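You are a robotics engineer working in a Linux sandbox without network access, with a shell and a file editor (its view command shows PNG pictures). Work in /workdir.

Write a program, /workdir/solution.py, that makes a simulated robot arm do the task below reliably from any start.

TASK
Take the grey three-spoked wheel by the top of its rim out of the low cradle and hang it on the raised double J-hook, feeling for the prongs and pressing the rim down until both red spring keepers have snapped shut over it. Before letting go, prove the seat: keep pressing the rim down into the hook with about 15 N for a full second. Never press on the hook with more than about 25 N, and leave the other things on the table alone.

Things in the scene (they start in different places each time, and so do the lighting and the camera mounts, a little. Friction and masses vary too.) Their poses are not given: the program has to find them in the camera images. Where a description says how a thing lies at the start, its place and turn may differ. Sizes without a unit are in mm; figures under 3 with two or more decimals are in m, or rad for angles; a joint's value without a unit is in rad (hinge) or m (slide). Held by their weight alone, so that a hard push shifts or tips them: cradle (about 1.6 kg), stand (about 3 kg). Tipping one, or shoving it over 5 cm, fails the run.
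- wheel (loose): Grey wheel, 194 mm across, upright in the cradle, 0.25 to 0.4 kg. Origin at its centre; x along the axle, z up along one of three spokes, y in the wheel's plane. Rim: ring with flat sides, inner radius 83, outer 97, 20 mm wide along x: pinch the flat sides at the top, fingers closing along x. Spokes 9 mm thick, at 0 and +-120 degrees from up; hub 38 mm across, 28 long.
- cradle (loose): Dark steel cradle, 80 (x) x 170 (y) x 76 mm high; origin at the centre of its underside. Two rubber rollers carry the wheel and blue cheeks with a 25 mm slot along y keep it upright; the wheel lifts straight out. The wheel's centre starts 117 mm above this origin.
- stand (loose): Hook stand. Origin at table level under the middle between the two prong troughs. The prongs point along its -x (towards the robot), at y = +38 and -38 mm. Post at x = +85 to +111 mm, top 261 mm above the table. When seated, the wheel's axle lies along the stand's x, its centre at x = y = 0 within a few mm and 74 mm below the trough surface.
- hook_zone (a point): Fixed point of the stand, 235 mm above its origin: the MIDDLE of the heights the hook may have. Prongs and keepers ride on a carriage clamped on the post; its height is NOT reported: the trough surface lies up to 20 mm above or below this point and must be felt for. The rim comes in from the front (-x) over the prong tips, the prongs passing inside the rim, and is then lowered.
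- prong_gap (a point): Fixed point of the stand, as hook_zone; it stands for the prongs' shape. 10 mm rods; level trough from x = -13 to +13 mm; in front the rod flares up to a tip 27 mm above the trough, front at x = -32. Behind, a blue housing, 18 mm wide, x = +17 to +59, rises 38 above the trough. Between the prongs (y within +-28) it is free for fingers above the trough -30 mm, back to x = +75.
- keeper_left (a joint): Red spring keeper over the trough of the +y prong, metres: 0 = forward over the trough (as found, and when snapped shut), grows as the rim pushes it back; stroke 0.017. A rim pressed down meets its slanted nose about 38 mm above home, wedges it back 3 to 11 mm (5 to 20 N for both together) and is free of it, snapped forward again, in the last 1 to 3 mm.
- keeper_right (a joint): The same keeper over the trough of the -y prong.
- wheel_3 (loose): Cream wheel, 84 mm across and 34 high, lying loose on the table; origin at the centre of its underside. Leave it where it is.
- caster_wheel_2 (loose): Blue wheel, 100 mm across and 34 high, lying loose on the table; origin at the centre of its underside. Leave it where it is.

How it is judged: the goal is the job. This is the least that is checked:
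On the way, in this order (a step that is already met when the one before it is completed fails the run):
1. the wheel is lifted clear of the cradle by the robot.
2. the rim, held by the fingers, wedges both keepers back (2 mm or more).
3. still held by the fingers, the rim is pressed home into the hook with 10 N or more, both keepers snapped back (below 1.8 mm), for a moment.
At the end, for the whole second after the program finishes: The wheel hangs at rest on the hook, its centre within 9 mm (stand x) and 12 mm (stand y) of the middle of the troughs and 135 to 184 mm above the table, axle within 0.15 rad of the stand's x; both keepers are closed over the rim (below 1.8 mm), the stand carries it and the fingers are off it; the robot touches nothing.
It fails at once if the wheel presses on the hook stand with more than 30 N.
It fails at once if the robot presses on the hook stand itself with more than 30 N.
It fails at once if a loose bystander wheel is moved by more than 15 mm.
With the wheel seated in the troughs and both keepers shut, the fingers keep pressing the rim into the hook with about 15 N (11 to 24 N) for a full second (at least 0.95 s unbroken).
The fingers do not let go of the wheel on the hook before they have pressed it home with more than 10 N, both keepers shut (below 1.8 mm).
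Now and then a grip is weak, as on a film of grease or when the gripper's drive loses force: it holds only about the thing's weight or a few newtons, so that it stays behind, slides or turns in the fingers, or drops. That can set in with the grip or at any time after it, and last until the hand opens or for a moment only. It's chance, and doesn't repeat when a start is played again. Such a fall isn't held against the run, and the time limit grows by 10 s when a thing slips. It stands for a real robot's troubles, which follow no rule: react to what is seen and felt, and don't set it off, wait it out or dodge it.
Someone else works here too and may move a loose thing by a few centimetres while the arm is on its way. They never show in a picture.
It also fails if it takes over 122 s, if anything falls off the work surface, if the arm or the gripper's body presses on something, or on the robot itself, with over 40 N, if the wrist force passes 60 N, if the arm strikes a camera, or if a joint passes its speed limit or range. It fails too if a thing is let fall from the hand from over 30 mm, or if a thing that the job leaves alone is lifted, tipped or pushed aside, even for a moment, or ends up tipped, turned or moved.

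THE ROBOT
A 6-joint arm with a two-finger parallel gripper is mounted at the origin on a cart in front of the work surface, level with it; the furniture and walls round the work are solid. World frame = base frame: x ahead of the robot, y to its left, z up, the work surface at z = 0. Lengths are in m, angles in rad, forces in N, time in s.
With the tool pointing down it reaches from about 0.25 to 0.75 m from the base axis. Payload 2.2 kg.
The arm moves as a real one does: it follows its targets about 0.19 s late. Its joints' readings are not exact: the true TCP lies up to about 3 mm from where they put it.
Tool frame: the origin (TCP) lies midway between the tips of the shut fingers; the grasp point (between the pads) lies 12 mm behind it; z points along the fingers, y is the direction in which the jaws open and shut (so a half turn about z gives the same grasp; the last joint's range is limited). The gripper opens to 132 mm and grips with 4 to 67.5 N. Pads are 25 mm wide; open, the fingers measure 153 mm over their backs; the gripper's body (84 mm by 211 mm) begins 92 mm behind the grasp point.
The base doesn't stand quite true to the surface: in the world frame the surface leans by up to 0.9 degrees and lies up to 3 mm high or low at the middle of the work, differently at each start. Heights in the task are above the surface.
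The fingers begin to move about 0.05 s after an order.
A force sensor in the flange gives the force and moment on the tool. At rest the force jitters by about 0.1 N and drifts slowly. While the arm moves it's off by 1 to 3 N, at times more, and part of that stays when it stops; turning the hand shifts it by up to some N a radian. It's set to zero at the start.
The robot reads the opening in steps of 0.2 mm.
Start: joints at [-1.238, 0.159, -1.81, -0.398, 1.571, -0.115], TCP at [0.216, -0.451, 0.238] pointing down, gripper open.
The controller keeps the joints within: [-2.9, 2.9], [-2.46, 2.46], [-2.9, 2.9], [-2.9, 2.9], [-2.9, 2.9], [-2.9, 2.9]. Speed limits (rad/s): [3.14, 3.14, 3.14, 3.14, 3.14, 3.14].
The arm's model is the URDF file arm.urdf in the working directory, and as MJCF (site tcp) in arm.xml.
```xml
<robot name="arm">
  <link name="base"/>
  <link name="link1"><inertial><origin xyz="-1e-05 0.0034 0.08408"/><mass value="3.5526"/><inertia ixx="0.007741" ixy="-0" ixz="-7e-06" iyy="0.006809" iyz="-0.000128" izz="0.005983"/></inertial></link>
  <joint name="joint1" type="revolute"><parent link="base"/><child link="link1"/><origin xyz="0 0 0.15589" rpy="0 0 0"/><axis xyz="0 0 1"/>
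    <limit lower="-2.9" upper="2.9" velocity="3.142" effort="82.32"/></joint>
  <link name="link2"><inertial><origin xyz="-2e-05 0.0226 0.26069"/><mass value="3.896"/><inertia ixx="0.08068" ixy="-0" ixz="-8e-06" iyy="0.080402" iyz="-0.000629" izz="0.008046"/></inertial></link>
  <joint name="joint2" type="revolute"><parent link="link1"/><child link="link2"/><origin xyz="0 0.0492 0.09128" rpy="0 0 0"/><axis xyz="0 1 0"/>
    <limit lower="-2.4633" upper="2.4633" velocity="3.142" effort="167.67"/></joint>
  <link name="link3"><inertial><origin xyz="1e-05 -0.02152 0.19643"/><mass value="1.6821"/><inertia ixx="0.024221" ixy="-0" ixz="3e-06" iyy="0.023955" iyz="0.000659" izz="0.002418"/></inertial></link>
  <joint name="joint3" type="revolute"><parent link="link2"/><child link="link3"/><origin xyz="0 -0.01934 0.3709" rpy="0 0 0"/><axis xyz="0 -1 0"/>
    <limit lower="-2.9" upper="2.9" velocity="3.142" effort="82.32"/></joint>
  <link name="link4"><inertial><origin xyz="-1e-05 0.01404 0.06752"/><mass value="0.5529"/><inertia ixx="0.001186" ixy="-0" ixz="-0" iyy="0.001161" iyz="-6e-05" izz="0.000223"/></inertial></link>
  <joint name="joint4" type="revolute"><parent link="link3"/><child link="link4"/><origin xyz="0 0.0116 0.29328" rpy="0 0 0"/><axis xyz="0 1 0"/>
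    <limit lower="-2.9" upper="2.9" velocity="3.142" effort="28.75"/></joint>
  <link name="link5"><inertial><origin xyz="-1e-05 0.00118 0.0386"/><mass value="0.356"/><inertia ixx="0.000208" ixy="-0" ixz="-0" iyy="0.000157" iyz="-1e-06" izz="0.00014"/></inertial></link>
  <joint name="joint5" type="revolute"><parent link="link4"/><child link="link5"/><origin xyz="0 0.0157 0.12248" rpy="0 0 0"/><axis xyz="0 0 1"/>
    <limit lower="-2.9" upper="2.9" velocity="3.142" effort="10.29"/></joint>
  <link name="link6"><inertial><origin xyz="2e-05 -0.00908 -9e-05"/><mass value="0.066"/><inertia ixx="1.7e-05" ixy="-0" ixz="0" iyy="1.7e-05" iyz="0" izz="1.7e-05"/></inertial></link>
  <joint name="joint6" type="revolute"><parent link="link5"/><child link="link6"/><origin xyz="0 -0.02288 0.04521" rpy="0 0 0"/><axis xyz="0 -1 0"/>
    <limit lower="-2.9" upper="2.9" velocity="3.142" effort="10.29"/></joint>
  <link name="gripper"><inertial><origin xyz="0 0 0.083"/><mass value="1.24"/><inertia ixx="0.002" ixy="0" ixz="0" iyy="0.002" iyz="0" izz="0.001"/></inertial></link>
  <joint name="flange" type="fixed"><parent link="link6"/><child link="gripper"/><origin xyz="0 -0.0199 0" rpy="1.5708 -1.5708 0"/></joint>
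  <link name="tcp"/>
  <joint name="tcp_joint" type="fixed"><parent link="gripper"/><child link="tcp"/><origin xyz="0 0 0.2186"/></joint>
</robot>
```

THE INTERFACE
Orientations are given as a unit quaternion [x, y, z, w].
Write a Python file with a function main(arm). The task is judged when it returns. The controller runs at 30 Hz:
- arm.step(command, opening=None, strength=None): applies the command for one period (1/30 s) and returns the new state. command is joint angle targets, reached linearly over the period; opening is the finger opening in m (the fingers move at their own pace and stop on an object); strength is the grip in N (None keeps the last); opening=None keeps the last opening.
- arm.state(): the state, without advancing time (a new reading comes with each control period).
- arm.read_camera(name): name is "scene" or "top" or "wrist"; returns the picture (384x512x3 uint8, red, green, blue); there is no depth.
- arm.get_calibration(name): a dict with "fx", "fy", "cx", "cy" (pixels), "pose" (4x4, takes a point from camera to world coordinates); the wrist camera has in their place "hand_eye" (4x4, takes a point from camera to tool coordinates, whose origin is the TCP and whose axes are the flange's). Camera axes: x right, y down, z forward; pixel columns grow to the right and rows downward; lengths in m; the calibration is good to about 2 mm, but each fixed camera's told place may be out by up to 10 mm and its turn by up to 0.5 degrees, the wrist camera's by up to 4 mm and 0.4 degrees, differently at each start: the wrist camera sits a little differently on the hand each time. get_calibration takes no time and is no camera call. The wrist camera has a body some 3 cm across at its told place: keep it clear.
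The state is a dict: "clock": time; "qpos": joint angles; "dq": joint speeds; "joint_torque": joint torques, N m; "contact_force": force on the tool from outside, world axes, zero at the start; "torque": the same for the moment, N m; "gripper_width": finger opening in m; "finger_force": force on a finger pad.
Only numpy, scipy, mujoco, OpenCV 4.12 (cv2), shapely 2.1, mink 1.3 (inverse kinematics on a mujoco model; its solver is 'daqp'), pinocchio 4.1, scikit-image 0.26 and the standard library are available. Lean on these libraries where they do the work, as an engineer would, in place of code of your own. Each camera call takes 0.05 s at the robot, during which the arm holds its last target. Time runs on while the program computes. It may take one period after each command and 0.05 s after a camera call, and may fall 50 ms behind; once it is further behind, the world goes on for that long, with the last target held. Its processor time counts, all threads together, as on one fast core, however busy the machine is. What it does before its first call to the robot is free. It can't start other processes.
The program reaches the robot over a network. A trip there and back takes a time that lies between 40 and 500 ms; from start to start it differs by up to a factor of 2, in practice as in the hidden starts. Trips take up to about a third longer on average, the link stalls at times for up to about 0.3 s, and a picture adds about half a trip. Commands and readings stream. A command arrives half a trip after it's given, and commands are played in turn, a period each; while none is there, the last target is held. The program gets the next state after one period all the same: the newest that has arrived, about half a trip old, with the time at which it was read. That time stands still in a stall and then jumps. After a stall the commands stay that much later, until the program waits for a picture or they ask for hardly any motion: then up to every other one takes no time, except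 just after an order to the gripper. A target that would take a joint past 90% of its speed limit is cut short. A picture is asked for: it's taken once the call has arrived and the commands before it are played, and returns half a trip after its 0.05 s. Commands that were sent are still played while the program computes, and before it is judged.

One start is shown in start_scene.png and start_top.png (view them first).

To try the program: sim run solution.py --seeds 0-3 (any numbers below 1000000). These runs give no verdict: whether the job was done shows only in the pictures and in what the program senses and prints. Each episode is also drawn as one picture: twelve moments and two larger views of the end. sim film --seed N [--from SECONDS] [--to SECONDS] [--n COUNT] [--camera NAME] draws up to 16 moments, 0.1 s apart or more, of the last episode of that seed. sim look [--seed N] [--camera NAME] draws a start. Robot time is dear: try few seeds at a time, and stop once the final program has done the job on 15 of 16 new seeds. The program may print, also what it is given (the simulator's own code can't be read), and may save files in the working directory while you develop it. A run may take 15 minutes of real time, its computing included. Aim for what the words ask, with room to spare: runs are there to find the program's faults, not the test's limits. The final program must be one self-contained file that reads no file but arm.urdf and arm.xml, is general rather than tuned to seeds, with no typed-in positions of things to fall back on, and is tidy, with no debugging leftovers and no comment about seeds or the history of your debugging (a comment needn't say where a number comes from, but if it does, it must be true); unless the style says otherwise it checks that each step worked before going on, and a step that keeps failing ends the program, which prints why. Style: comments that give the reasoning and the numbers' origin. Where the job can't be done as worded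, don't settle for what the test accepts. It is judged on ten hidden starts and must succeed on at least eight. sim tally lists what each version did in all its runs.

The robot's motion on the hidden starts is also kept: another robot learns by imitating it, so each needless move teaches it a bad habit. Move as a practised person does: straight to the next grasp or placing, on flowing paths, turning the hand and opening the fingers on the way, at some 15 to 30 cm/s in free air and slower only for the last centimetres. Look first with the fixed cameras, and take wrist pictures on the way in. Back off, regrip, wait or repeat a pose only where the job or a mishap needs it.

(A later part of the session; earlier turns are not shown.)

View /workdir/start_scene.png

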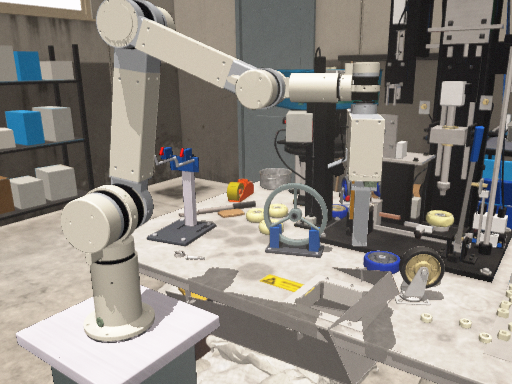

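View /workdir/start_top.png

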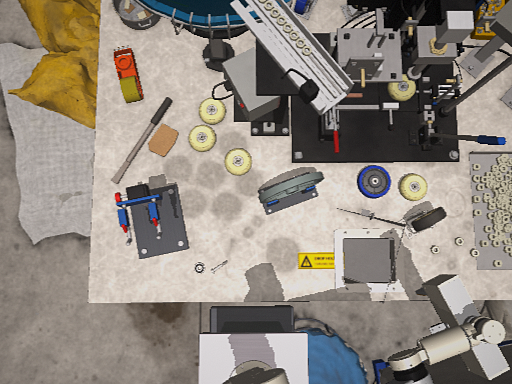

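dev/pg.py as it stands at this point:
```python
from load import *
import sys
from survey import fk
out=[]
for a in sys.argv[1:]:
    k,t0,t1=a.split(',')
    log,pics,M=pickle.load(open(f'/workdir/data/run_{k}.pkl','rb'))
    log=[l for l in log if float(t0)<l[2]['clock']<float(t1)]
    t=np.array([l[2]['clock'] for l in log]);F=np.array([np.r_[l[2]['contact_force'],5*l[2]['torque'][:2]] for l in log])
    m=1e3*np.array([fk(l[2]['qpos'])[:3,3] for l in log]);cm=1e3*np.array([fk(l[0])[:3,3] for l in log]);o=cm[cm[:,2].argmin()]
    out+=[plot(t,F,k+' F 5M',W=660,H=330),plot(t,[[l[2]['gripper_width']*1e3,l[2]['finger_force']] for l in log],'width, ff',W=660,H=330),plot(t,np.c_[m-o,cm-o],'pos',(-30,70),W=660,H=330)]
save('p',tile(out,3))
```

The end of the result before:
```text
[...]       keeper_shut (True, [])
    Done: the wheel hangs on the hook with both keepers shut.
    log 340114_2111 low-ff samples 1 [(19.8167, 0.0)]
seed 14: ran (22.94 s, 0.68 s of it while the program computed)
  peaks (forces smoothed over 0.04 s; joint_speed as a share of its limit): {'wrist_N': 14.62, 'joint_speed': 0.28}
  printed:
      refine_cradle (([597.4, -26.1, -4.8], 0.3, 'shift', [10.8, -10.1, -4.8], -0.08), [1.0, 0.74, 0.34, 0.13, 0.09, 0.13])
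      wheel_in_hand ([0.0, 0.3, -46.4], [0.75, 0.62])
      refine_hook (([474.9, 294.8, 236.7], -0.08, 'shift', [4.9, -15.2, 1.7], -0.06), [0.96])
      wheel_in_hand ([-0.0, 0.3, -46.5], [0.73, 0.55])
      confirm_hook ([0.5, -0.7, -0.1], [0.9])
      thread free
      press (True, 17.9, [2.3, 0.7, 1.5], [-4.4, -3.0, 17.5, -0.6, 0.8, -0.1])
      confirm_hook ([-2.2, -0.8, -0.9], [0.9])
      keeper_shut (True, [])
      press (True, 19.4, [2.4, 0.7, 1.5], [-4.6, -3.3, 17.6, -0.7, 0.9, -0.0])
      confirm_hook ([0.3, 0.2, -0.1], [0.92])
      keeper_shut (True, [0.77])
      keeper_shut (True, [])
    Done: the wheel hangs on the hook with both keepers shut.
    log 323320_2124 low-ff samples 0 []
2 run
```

```bash
cd /workdir; cat solution.py
```

```bash
cd /workdir; sim tally; ls; cd dev; python3 pg.py 340114_2111,4,10; ls pics | head -30
```

```text
"""Takes the spoked wheel out of its cradle and presses it home on the double J-hook.

The fixed cameras give the rough places. Wrist pictures above the wheel and in front of
the hook give the exact ones, also if a thing was moved meanwhile. The seat is found by
force, checked in a picture, and proved by a steady press before the hand opens.
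"""
import collections
import functools
import itertools

import cv2
import mink
import mujoco
import numpy as np
from scipy.ndimage import map_coordinates
from scipy.spatial.transform import Rotation

cv2.setNumThreads(1)  # The time of all threads counts, so more of them gain nothing.
MM = 1e-3
DT = 1 / 30


class Failed(Exception):
    """A step could not be done; the text says why."""


class Slipped(Exception):
    """The grip gave way, and the wheel has to be taken from the cradle anew."""


def frame(x=0.0, y=0.0, z=0.0, yaw=0.0, lean=0.0):
    """A frame turned by yaw about the vertical, its z axis leaning towards its -x."""
    T = np.eye(4)
    T[:3, :3] = Rotation.from_euler("ZY", (yaw, -lean)).as_matrix()
    T[:3, 3] = x, y, z
    return T


def apply(T, points):
    return np.asarray(points) @ T[:3, :3].T + T[:3, 3]


def yaw_of(T):
    return np.arctan2(T[1, 0], T[0, 0])


def pose_of(T):
    return np.r_[T[:3, 3], yaw_of(T), np.arcsin(T[2, 0])]


def nudge(T, change):
    """T moved by (translation, rotation vector) along its own axes."""
    step = np.eye(4)
    step[:3, :3] = Rotation.from_rotvec(change[3:]).as_matrix()
    step[:3, 3] = change[:3]
    return T @ step


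# ---------------------------------------------------------------- shapes
# Sizes in this section are written in mm. The wheel's and the cradle's overall sizes are
# from the task sheet; bolts, cheeks, hook parts and pads were measured in wrist pictures.

def box(xs, ys, zs):
    return np.array(list(itertools.product(xs, ys, zs))) * MM


def ball(centre, radius):
    """40 points spread evenly over a sphere."""
    k = np.arange(40) + 0.5
    z = 1 - k / 20
    r, turn = np.sqrt(1 - z * z), k * np.pi * (3 - np.sqrt(5))
    return np.add(centre, radius * np.c_[r * np.cos(turn), r * np.sin(turn), z]) * MM


def circle(radius, count):
    angles = np.arange(count) * 2 * np.pi / count
    return radius * np.c_[np.cos(angles), np.sin(angles)]


def rim(half_width):
    return np.array([(x, y, z) for x in (-half_width, half_width) for y, z in circle(97, 72)]) * MM


# A model is a list of convex solids (corners, channel), those nearer to a camera above
# them first. The channel is the version of the picture in which the solid stands out.
WHEEL_IN_CRADLE = [(rim(10) + [0, 0, 0.117], "edge")]
WHEEL_IN_CRADLE += [(np.c_[circle(5, 16) + (x, y), np.full(16, 12)] * MM, "bright")
                    for x in (-31, 31) for y in (-73, 73)]
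WHEEL_IN_CRADLE += [(box((-40, 40), (-85, 85), (0, 10)), "dark")]

# The hook's origin lies on the trough surface, midway between the prongs.
PRONGS = (-38, 38)
KEEPERS = [(np.vstack([ball((x, y, z), 4.1) for x, z in ((16.8, 41), (5.4, 22.6), (16.8, 22.6))]), "red")
           for y in PRONGS]
CARRIAGE = [(box((17.8, 58.2), (y - 8.5, y + 8.5), (6, 38)), "blue") for y in PRONGS]
CARRIAGE += [(box((77, 83.3), (-54.3, 54.3), (-42, 5.6)), "blue")]


def pads(opening):
    half = opening / 2 / MM
    return [(box((-11, 11), (s * half, s * (half + 3)), (-59, -1)), "orange") for s in (-1, 1)]


# For the wide search a thing is a list of cues: (channel, a point where the channel is
# high, a point nearby where it is low). The cradle's are its plate's edges and bright bolts.
PLATE_CUES = [("dark", (s * 34, y, 10), (s * 46, y, 10)) for s in (-1, 1) for y in (-68, -34, 0, 34, 68)]
PLATE_CUES += [("dark", (x, s * 79, 10), (x, s * 91, 10)) for s in (-1, 1) for x in (-16, 0, 16)]
PLATE_CUES += [("dark", (x, s * y, 10), (x, s * 73, 10)) for s in (-1, 1) for x in (-31, 31) for y in (53, 61)]
CHEEK_CUES = [("blue", (x, s * 60, z), (x, s * y, z))
              for x in (-15, 15) for s in (-1, 1) for z, y in ((25, 20), (45, 100), (65, 20))]
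CHEEK_TOP_CUES = [("blue", (x, s * y, 74), (x, s * beside_y, 74))
                  for x in (-15, 15) for s in (-1, 1) for y, beside_y in ((50, 32), (70, 88))]
HOOK_CUES = [("red", (x, y, z), (x, y + s * 16, z))
             for y in PRONGS for s in (-1, 1) for x, z in ((7, 26), (15, 39))]
HOOK_CUES += [("blue", (x, y, 38), (x, y + s * 24, 38)) for y in PRONGS for s in (-1, 1) for x in (27, 40, 53)]
HOOK_CUES += [("blue", (80, y, 5), (98, y, 5)) for y in (-48, -24, 0, 24, 48)]


# ---------------------------------------------------------------- vision

class View:
    """A picture with its camera, split into channels that depend little on the lighting."""

    def __init__(self, image, calibration, pose):
        self.focal = np.array([calibration["fx"], calibration["fy"]])
        self.centre = np.array([calibration["cx"], calibration["cy"]])
        self.pose = pose
        r, g, b = cv2.split(cv2.GaussianBlur(image.astype(np.float32), (0, 0), 0.7))
        self.grey = (r + g + b) / 3 + 15  # The offset keeps noise in black parts small.
        orange = np.minimum(r - b, 2 * (g - b))
        self.linear = {"blue": b - np.maximum(r, g), "red": r - np.maximum(g, b), "orange": orange,
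                       "not orange": -orange, "dark": -self.grey, "bright": self.grey, "edge": self.grey}
        self.hidden = np.zeros(self.grey.shape, np.uint8)

    def project(self, points):
        local = (points - self.pose[:3, 3]) @ self.pose[:3, :3]
        return local[..., :2] / np.maximum(local[..., 2:], 0.01) * self.focal + self.centre

    def hide(self, corners):
        """Marks the pixels covered by a convex solid as of no use."""
        hull = cv2.convexHull(np.round(self.project(corners)).astype(np.int32))
        cv2.fillConvexPoly(self.hidden, hull, 1)

    @functools.lru_cache(maxsize=8)
    def relative(self, channel):
        """The channel in proportion to the brightness, so that shadows change its contrasts little."""
        if channel == "dark":
            return -np.log(self.grey)
        return np.clip(self.linear[channel] / self.grey, 0, 0.5)

    def lookup(self, picture, pixels):
        """Values at the nearest pixels; NaN where nothing can be seen."""
        padded = np.pad(np.where(self.hidden, np.nan, picture), 1, constant_values=np.nan)
        col = np.clip(pixels[..., 0] + 1.5, 0, padded.shape[1] - 1).astype(int)
        row = np.clip(pixels[..., 1] + 1.5, 0, padded.shape[0] - 1).astype(int)
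        return padded[row, col]

    def score(self, cues, poses, blur=0.0):
        """How well the cues are borne out (1 = all of them) for each row (x, y, z, yaw)."""
        cos, sin = np.cos(poses[:, 3:]), np.sin(poses[:, 3:])
        total = np.zeros(len(poses))
        for channel in sorted({cue[0] for cue in cues}):
            x, y, z = (np.array([c[1:] for c in cues if c[0] == channel]).reshape(-1, 3) * MM).T
            world = np.stack([poses[:, :1] + cos * x - sin * y, poses[:, 1:2] + sin * x + cos * y,
                              poses[:, 2:3] + z], axis=-1)
            picture = self.relative(channel)
            if blur:
                picture = cv2.GaussianBlur(picture, (0, 0), blur)
            values = self.lookup(picture, self.project(world))
            total += np.nansum(np.clip(2 * (values[:, ::2] - values[:, 1::2]), -0.5, 1), axis=1)
        return total / len(cues)


def grid(*axes):
    return np.stack(np.meshgrid(*axes, indexing="ij"), axis=-1).reshape(-1, len(axes))


def around(centre, steps, counts):
    return grid(*[c + step * np.arange(-n, n + 1) for c, step, n in zip(centre, steps, counts)])


def search(score, poses, steps, keep=12):
    """The best of the poses and its score, after a finer look round the most promising ones."""
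    if not len(poses):
        return None, 0.0
    best = poses[np.argsort(-score(poses))[:keep]]
    poses = np.vstack([around(pose, np.divide(steps, 3), (2, 2, 0, 2)) for pose in best])
    scores = score(poses)
    return poses[scores.argmax()], scores.max()


def outline(view, model, T):
    """Visible outline of each solid, every 3 px: (channel, points in the model, outward normals)."""
    images = [view.project(apply(T, corners)).astype(np.float32) for corners, _ in model]
    orders = [cv2.convexHull(image, returnPoints=False).ravel() for image in images]
    for i, ((corners, channel), image, order) in enumerate(zip(model, images, orders)):
        loop = np.r_[order, order[0]]
        sides = np.diff(image[loop], axis=0)
        lengths = np.linalg.norm(sides, axis=1)
        run = np.r_[0, np.cumsum(lengths)]
        at = np.arange(1.5, run[-1], 3)
        side = np.searchsorted(run, at) - 1
        points = np.column_stack([np.interp(at, run, c) for c in corners[loop].T])
        normals = sides[side][:, ::-1] * [1, -1] / lengths[side, None]
        probes = view.project(apply(T, points)) + 1.5 * normals
        free = np.ones(len(points), bool)
        for j, (other, other_order) in enumerate(zip(images, orders)):
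            # No edge shows behind a nearer solid, nor against a solid of the same colour.
            if j < i or (j > i and model[j][1] == channel):
                hull = other[other_order]
                edge = np.roll(hull, -1, axis=0) - hull
                offset = probes[:, None] - hull
                free &= (edge[:, 0] * offset[..., 1] < edge[:, 1] * offset[..., 0]).any(axis=1)
        yield channel, points[free], normals[free]


def find_edges(view, channel, pixels, normals, reach):
    """Distance along each normal to where the channel falls off, and a weight from 0 to 1."""
    def along(picture, shifts):
        line = pixels[:, None] + shifts[:, None] * normals[:, None]
        return map_coordinates(picture, [line[..., 1], line[..., 0]], order=1, mode="nearest")

    shifts = np.arange(-reach, reach + 0.01, 0.5)
    fall = along(view.linear[channel], shifts - 1) - along(view.linear[channel], shifts + 1)
    if channel == "edge":  # Grey on grey: either side may be the brighter one.
        fall = np.abs(fall)
    contrast = fall / along(view.grey, shifts)
    if channel in ("red", "blue"):  # With the colour on both sides, it is only a shadow's edge.
        contrast *= along(view.relative(channel), shifts + 2.5) < 0.3
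    peak = np.zeros(fall.shape, bool)
    peak[:, 1:-1] = (fall[:, 1:-1] >= fall[:, :-2]) & (fall[:, 1:-1] > fall[:, 2:])
    # Of several clear edges the nearest is taken; a parabola then places it between the samples.
    liking = peak * np.minimum(contrast, 0.3) * (1 - 0.4 * (shifts / reach) ** 2)
    n, k = np.arange(len(pixels)), np.clip(liking.argmax(axis=1), 1, len(shifts) - 2)
    before, top, after = fall[n, k - 1], fall[n, k], fall[n, k + 1]
    vertex = np.clip(0.5 * (after - before) / np.maximum(2 * top - before - after, 1e-6), -0.5, 0.5)
    return shifts[k] + 0.5 * vertex, peak[n, k] * np.clip((contrast[n, k] - 0.04) / 0.08, 0, 1)


def fit(view, model, start, sigma, reaches=(6, 4, 3, 2, 2)):
    """Pulls the model's outline onto the edges in the picture, looking `reaches` px far in turn.

    sigma says how far the pose may be from the start, along and about its own axes.
    Returns the pose and the share of the visible outline that lies on an edge.
    """
    change, share, prior = np.zeros(6), 0.0, np.diag(np.asarray(sigma, float) ** -2)
    for reach in reaches:
        T = nudge(start, change)
        neighbours = [nudge(start, change + 1e-5 * axis) for axis in np.eye(6)]
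        rows = []
        for channel, points, normals in outline(view, model, T):
            pixels = view.project(apply(T, points))
            ends = np.stack([pixels - (reach + 1) * normals, pixels + (reach + 1) * normals])
            seen = ~np.isnan(view.lookup(view.grey, ends)).any(axis=0)
            slopes = [((view.project(apply(N, points)) - pixels) * normals).sum(axis=1) / 1e-5
                      for N in neighbours]
            rows.append(np.column_stack([*slopes, *find_edges(view, channel, pixels, normals, reach)])[seen])
        rows = np.vstack(rows)
        if len(rows) < 20:
            return start, 0.0
        J, gap, weight = rows[:, :6], rows[:, 6], rows[:, 7]
        # Robust least squares. Neighbouring points share their errors, hence 2 px for each.
        step = np.zeros(6)
        for scale in (reach, reach / 2, reach / 4):
            w = weight / (1 + ((gap - J @ step) / scale) ** 2) / 2.0 ** 2
            step = np.linalg.solve(J.T * w @ J + prior, J.T * w @ gap - prior @ change)
        change += step
        share = np.mean((weight > 0.3) & (np.abs(gap - J @ step) < 1))
    return nudge(start, change), share


def reachable_places(step, z):
    places = grid(np.arange(0.2, 0.75, step), np.arange(-0.6, 0.6, step), [z])
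    radius = np.hypot(places[:, 0], places[:, 1])
    return places[(radius > 0.25) & (radius < 0.75)]


def near_colour(view, channel, places, pixels):
    """For each place, whether the colour shows within so many pixels of it."""
    close = cv2.dilate(view.relative(channel), np.ones((2 * pixels + 1, 2 * pixels + 1)))
    return view.lookup(close, view.project(places)) > 0.25


def facing_robot(places, step):
    """Poses at the places, in all turns that have their -x side towards the robot."""
    yaws = np.arange(-np.pi / 2, np.pi / 2, step)
    return np.c_[np.repeat(places, len(yaws), axis=0), np.tile(yaws, len(places))]


def find_hook(top):
    """Rough hook pose from above, taking it to be at the middle of its heights."""
    steps = (0.006, 0.006, 0, 0.15)
    places = reachable_places(steps[0], 0.235)
    places = places[near_colour(top, "red", places, 18) & near_colour(top, "blue", places, 18)]
    pose, score = search(lambda p: top.score(HOOK_CUES, p), facing_robot(places, steps[3]), steps)
    if score < 0.4:
        raise Failed("the top camera does not show the hook")
    return frame(*pose)


def find_cradle(top, scene):
    """Rough cradle pose from its dark plate seen from above and its blue cheeks seen from the side."""
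    steps = (0.008, 0.008, 0, 0.13)
    places = reachable_places(steps[0], 0.0)
    grey = top.lookup(cv2.blur(top.grey, (9, 9)), top.project(places))
    places = places[(grey < 0.85 * np.nanmedian(grey)) & near_colour(scene, "blue", places + (0, 0, 0.045), 25)]
    # The two cameras disagree by some pixels, so the side view is blurred and counts half.
    pose, score = search(lambda p: top.score(PLATE_CUES, p) + 0.5 * scene.score(CHEEK_CUES, p, blur=3),
                         facing_robot(places, steps[3]), steps)
    if score < 0.4:
        raise Failed("the fixed cameras do not show the cradle")
    return frame(*pose)


def refine_cradle(view, guess):
    """Pose of the cradle, within 6 cm of the guess, in a wrist picture; None unless the wheel is in it."""
    steps = (0.004, 0.004, 0, 0.09)
    poses = around((*guess[:2, 3], 0, yaw_of(guess)), steps, (15, 15, 0, 3))
    score = functools.partial(view.score, PLATE_CUES + CHEEK_TOP_CUES)
    best, best_merit = None, 0.0
< truncated lines 321-639 >
...m. The slow end keeps the turn backwards tight.
            legs = [(along(grasp, z=0.047), 0.1), (along(grasp, z=0.055), 0.04),
                    (along(grasp, -0.008, 0, 0.056), 0.06), (beside(grasp, -back - 0.02, 0, 0.056), 0.18)]
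        else:
            # High enough that a wheel sliding in the fingers is out of either them or the slot.
            legs = [(beside(grasp, z=0.04), 0.13), (beside(grasp, z=0.1), 0.22)]
        legs = [(here, FREE)] + [leg for leg in legs if leg[0][2] > here[2] - 0.004]
        x, y, _ = apply(np.linalg.inv(self.hook), legs[-1][0][:3])
        if x > -0.09:  # Out in front of the prongs while the wheel's edge is still 30 mm to their side.
            corner = beside(self.hook, -0.095, np.clip(y, -0.175, 0.175))
            legs.append((np.r_[corner[:2], 0.295, corner[3:]], FREE))
        return legs + arrive(legs[-1][0], self.viewpoint())

    def viewpoint(self):
        """Where the wrist camera sees both housings at any hook height.

        The wheel is 53 mm in front of the prong tips there, enough for a hook that has been moved.
        """
        pose = beside(self.hook, -0.095, 0.01)
        return np.r_[pose[:2], 0.315, pose[3:]]

    def over_cradle(self):
        return np.linalg.norm(apply(np.linalg.inv(self.grasp), self.robot.target[:3])[:2]) < 0.002

    def left_overhang(self):
        return overreach(self.cradle) > 0 and not self.over_cradle()

    def carry(self):
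        """Brings the wheel to the viewpoint, stopping to look if the grip falters. Returns the view."""
        robot = self.robot
        begin = len(robot.trail) - 1
        while True:
            # Once out from under the overhang, whether to turn back is settled only at the viewpoint.
            arrived = robot.move(self.route(), stop=lambda: not (
                robot.holding() if self.left_overhang() else robot.firm()))
            if not arrived:
                robot.brake()
            self.way = robot.trail[begin:]
            view = self.look()
            if arrived:
                return view

    def look(self):
        """A wrist picture with the wheel in hand. If the grip has given way, the wheel is put back."""
        robot = self.robot
        view = robot.wrist_view() if robot.holding() else None
        if not robot.holding():
            if np.linalg.norm(robot.pose()[:2] - self.grasp[:2, 3]) > 0.12:
                raise Failed("the wheel has fallen on the way, and it can be taken only from the cradle")
            raise Slipped
        self.wheel = robot.wheel_in_hand(view, self.wheel)
        slid = self.wheel - self.gripped
        # A sound grip is up to 6 mm off the planned one; more than that is a slip.
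        sound = robot.firm() and np.abs(slid).max() < 0.009
        # Under the overhang there is no room to put back a wheel that hangs lower.
        if sound or (self.left_overhang() and slid[2] < -0.006):
            return view
        self.put_back(slid)
        raise Slipped

    def put_back(self, slid):
        """Retraces the way to the cradle, allowing for how the wheel has slid, and feels for the rollers."""
        robot = self.robot
        way = self.way[:1] if self.over_cradle() else self.way
        poses = [along(frame(*pose), *-slid) for pose in way[::-1]]
        near = along(frame(*poses[-1]), z=0.008)
        legs = [(pose, 0.2 if pose[2] > near[2] + 0.06 else 0.08) for pose in poses[::3] if pose[2] > near[2]]
        if robot.move(legs + [(near, 0.06)], blend=0.3, stop=lambda: not robot.holding()):
            hanging = robot.load()[2]
            robot.move([(poses[-1], 0.008)], blend=0.1, stop=lambda: robot.load()[2] > hanging + 3)
        else:
            robot.brake()

    def release_in_cradle(self):
        """Opens, and comes up off the rim without rising into the overhang."""
        self.robot.hold(0.2, opening=0.07)
        clear = beside(self.cradle, -overreach(self.cradle), 0, 0.223)
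        rise = clear[2] - self.robot.target[2]
        if rise > 0:
            self.robot.move([(self.robot.target + up(rise), 0.12), (clear, 0.12)], blend=0.3)

    # ------------------------------------------------------------ on to the hook

    def home(self):
        """The hand's frame when the wheel is home, its centre 74 mm below the troughs."""
        return frame(*beside(self.hook, 0, -self.wheel[1], -0.074 - self.wheel[2]))

    def hang(self, view):
        """Lines up and seats the wheel; stands back and looks again if the hook has been moved."""
        for _ in range(4):
            if self.line_up(view) and self.seat():
                return
            print("The hook is not where it was; looking again.")
            back = beside(frame(*self.robot.target), -0.02)
            self.robot.move([(back, 0.1)] + arrive(back, self.viewpoint()))
            view = self.look()
        raise Failed("the hook keeps being missed")

    def line_up(self, view):
        """Measures the hook and comes down in front of its tips. Returns whether it is still there.

        Someone may move the stand while the hand draws near, and a wheel pushed into it would be
        felt too late over this link. So there is a last look, as late as it can be.
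        """
        robot = self.robot
        found = refine_hook(view, self.hook)
        if found is None:
            robot.move([(robot.target + up(0.05), 0.15)])  # From higher up the camera takes in more.
            found = refine_hook(robot.wrist_view(), self.hook)
        if found is None:
            raise Failed("the wrist camera does not show the hook")
        self.hook = found
        robot.move([(beside(self.home(), -0.075, 0, 0.03), 0.15)], blend=0.4)
        view = self.look()
        # Zeroed at rest, with the wheel in hand and the hand turned, the sensor reads the hook's push.
        self.zero = robot.load()
        # From so low the hand hides half of the hook: good for a check, not for a better pose.
        return confirm_hook(view, self.hook, KEEPERS + CARRIAGE, 0.0025) is not None

    def thread(self):
        """In over the prong tips and down past the keepers' noses, telling by feel how it went.

        "free": the last millimetres can be pressed; "stuck": the rim seems to stay on the noses;
        "missed": it met something else, or no keepers.
        """
        robot, home = self.robot, self.home()
        # The tips are 27 mm above home and the noses begin at 38; the last 7 mm are pressed by feel.
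        legs = [(beside(home, -0.055, 0, 0.041), 0.1), (beside(home, -0.012, 0, 0.042), 0.1),
                (beside(home, z=0.042), 0.04), (beside(home, z=0.007), 0.022)]
        peak = wedge = 0.0
        for pose in robot.path(legs, blend=0.3):
            robot.step(pose)
            load, height = robot.load() - self.zero, robot.pose()[2] - home[2, 3]
            # The keepers' springs push the rim forward, which shows best in the moment: about 1 N m.
            peak, wedge = max(peak, load[2]), max(wedge, load[4])
            if (height > 0.035 and np.hypot(*load[:2]) > 15) or (height < 0.024 and wedge < 0.25):
                return "missed" if robot.holding() else "stuck"
            if load[2] > 15:
                return "free"  # Hard going: the rest is felt slowly.
        # Once the rim is past the noses, 22 mm above home, only their friction is left: about a third.
        return "free" if load[2] < max(0.65 * peak, 4.0) else "stuck"

    def press(self, force=PRESS, seconds=0.0):
        """Feels down until the rim bears on both prongs with the force, and keeps it up for so long.

        Returns False if the hand sinks well below home instead. Each reading is set against the
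        order that caused it, LAG earlier, so the delay does not wind the force up; and nothing
        new is ordered while the link stalls.
        """
        robot = self.robot
        floor = min(self.home()[2, 3] - 0.008, robot.pose()[2] - 0.004)
        sent = collections.deque([robot.target] * round(LAG / DT), maxlen=round(LAG / DT))
        began = clock = robot.state["clock"]
        since, pushing = None, not seconds
        while since is None or clock - since < seconds:
            if robot.pose()[2] < floor or not robot.holding():
                return False
            if clock > began + 25:
                raise Failed("the force on the hook does not settle")
            _, _, felt, moment, _, _ = robot.load() - self.zero
            # The joints' friction makes small corrections jerky, so a force that is near is left alone.
            pushing = felt < force - (0.7 if pushing else 2.5)
            # On one prong alone the moment about the axle is 1.3 N m or more. The hand then gives way
            # sideways, 1 mm for each N m, until the rim lies on both.
            lopsided = abs(moment) > 1.1 and not seconds and clock < began + 12
            wanted = beside(frame(*sent[0]), 0, moment * MM, (felt - force) / STIFFNESS) - robot.target
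            _, sideways, rise = wanted[:3] @ frame(yaw=robot.target[3])[:3, :3]
            rise = np.clip(rise, -0.005 * DT * pushing, 0.015 * DT * (felt > min(force + 3, 23.5)))
            sideways = np.clip(sideways, -0.003 * DT, 0.003 * DT) * (lopsided and sideways * moment > 0)
            if pushing or lopsided or felt > force + 4.5:
                since = None
            elif since is None:
                since = clock
            robot.step(beside(frame(*robot.target), 0, sideways, rise))
            while robot.state["clock"] == clock:
                robot.step()
            sent.append(robot.target)
            clock = robot.state["clock"]
        return True

    def seat(self):
        """Presses the rim home and proves the seat. If the hook was missed, backs out and returns False."""
        robot, going, slips, shoves = self.robot, self.thread(), 0, 0
        while going != "missed":
            if going == "free" and self.press():
                # If the rim is in the troughs, the hook shows where the hand says it must be.
                view = robot.wrist_view(settle=0)
                hook = self.hook.copy()
                hook[:3, 3] = beside(frame(*robot.pose()), 0, self.wheel[1], self.wheel[2] + 0.074)[:3]
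                found = confirm_hook(view, hook, CARRIAGE, 0.004)
                hook = hook if found is None else found
                # The hand hides the far keeper, but with the rim on both prongs it is as free as the near one.
                shut = keeper_shut(view, hook, PRONGS[0])
                if found is None and not shut:
                    break
                self.hook = hook
                if not shut:
                    shoves += 1
                    if shoves > 2:
                        raise Failed("a keeper does not snap shut")
                    print("A keeper is still open; pressing harder.")
                    self.press(SHOVE, 0.3)
                    continue
                if self.press(seconds=1.1):
                    return True
            before = self.wheel
            if robot.holding():
                self.wheel = robot.wheel_in_hand(robot.wrist_view(settle=0.1), before)
            slide = self.wheel[2] - before[2]
            borne = going == "free" and robot.load()[2] - self.zero[2] > 4  # More than the wheel weighs.
            if slide > 0.003 or borne or not robot.firm():
                slips += 1
                if slips > 4:
                    raise Failed("the fingers keep sliding on the rim")
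                print("The fingers slide on the rim.")
                # The fingers are to stay on until the rim is home. So they press on after a short
                # slide, and grip anew only if it goes on or the rim nears the pads' upper end.
                if slips > 1 or slide > 0.015 or self.wheel[2] > -0.036 or not robot.holding():
                    self.regrip(briefly=slips < 3)
            elif going == "free":
                break  # The wheel went down with the hand, and met no trough.
            going = "free"
        self.back_out()
        return False

    def ease_off(self):
        """Takes the push off, so that the arm does not jump when the fingers open."""
        robot = self.robot
        robot.move([(robot.target + up(robot.pose()[2] + 0.001 - robot.target[2]), 0.03)], blend=0.15)

    def regrip(self, briefly):
        """Renews a grip that is too weak to press, while the hook carries the wheel."""
        robot = self.robot
        if not robot.holding():
            # Dropped, the wheel lies in the troughs or 35 mm higher on the noses: both are in reach.
            robot.hold(0.3, opening=0.05)
            robot.move([(beside(self.hook, z=PINCH - 0.074 + 0.012), 0.1)], blend=0.3)
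            self.wheel = np.array([0, 0, -PINCH])
        else:
            self.ease_off()
            robot.hold(0.15 if briefly else 0.4, opening=0.027 if briefly else 0.04)
            rise = (LOW_PINCH if briefly else PINCH) + self.wheel[2]
            if rise > 0.002:  # Back to where the pads have room above the rim.
                robot.move([(robot.target + up(rise), 0.1)], blend=0.2)
                self.wheel = self.wheel - (0, 0, rise)
        robot.grip()
        if not robot.holding():
            raise Failed("the rim is no longer between the fingers")
        self.wheel = robot.wheel_in_hand(robot.wrist_view(settle=0), self.wheel)

    def back_out(self):
        """Up and out over the tips; slowly at first, in case a keeper has caught the rim."""
        robot, home = self.robot, self.home()
        here = np.r_[robot.pose()[:3], robot.target[3:]]
        rise = max(0.0, home[2, 3] + 0.042 - here[2])
        legs = [(here, 0.1), (here + up(min(rise, 0.008)), 0.004), (here + up(rise), 0.05),
                (beside(home, -0.075, 0, 0.042), 0.1)]
        if not robot.move(legs, blend=0.2, stop=lambda: robot.load()[2] - self.zero[2] < -10):
            robot.move([(robot.pose(), 0.05)], blend=0.1)
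            raise Failed("the rim is caught on the hook, but not seated")

    def let_go(self):
        """Opens, withdraws upwards and checks the result, now that both keepers are in sight."""
        robot = self.robot
        self.ease_off()
        robot.hold(0.2, opening=0.05)
        robot.move([(beside(self.hook, z=0.075), 0.18)])
        view = robot.wrist_view()
        hook = confirm_hook(view, self.hook, CARRIAGE, 0.004)
        _, share = fit(view, [(rim(10), "edge")], self.hook @ frame(z=-0.074),
                       (0.004, 0.003, 0.002, 1e-4, 0.02, 0.03))
        if hook is None or share < 0.4:
            raise Failed("the wheel is not to be seen on the hook")
        if not all(keeper_shut(view, hook, prong) for prong in PRONGS):
            raise Failed("the wheel hangs, but a keeper is not shut")


def main(arm):
    try:
        Job(Robot(arm)).run()
        print("Done: the wheel hangs on the hook with both keepers shut.")
    except Failed as reason:
        print(f"Stopped: {reason}.")
```

```text
versions 1-7: 31 runs
version 8, dev/d.py: 10 runs, on seeds 12-21; peak wrist force 49 N, highest fall 0 mm, largest shift of a thing to be left alone 0 mm
version 9, dev/e4.py: 3 runs, on seeds 3,13,16; peak wrist force 42 N, highest fall 0 mm, largest shift of a thing to be left alone 0 mm
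version 10, dev/d.py: 4 runs, on seeds 13,15-16,21; peak wrist force 19 N, highest fall 0 mm, largest shift of a thing to be left alone 0 mm
version 11, dev/f.py: 1 runs, on seeds 21; peak wrist force 26 N, highest fall 0 mm, largest shift of a thing to be left alone 0 mm
version 12, dev/f.py: 1 runs, on seeds 12; peak wrist force 16 N, highest fall 0 mm, largest shift of a thing to be left alone 0 mm
version 13, dev/f.py: 1 runs, on seeds 17; peak wrist force 14 N, highest fall 2 mm, largest shift of a thing to be left alone 0 mm
version 14, dev/f.py: 1 runs, on seeds 5; peak wrist force 16 N, highest fall 0 mm, largest shift of a thing to be left alone 0 mm
version 15, dev/f.py: 1 runs, on seeds 18; peak wrist force 14 N, highest fall 0 mm, largest shift of a thing to be left alone 0 mm
version 16, dev/f.py: 1 runs, on seeds 21; peak wrist force 14 N, highest fall 0 mm, largest shift of a thing to be left alone 0 mm
version 17, dev/f.py: 1 runs, on seeds 19; peak wrist force 16 N, highest fall 0 mm, largest shift of a thing to be left alone 0 mm
version 18, solution.py: 8 runs, on seeds 100-107; peak wrist force 50 N, highest fall 0 mm, largest shift of a thing to be left alone 0 mm
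version 19, dev/d.py: 2 runs, on seeds 14,107; peak wrist force 15 N, highest fall 0 mm, largest shift of a thing to be left alone 0 mm
The program as it stands hasn't run.
arm.urdf
arm.xml
data
dev
pics
solution.py
start_scene.png
start_top.png
ls: cannot access 'pics': No such file or directory
```

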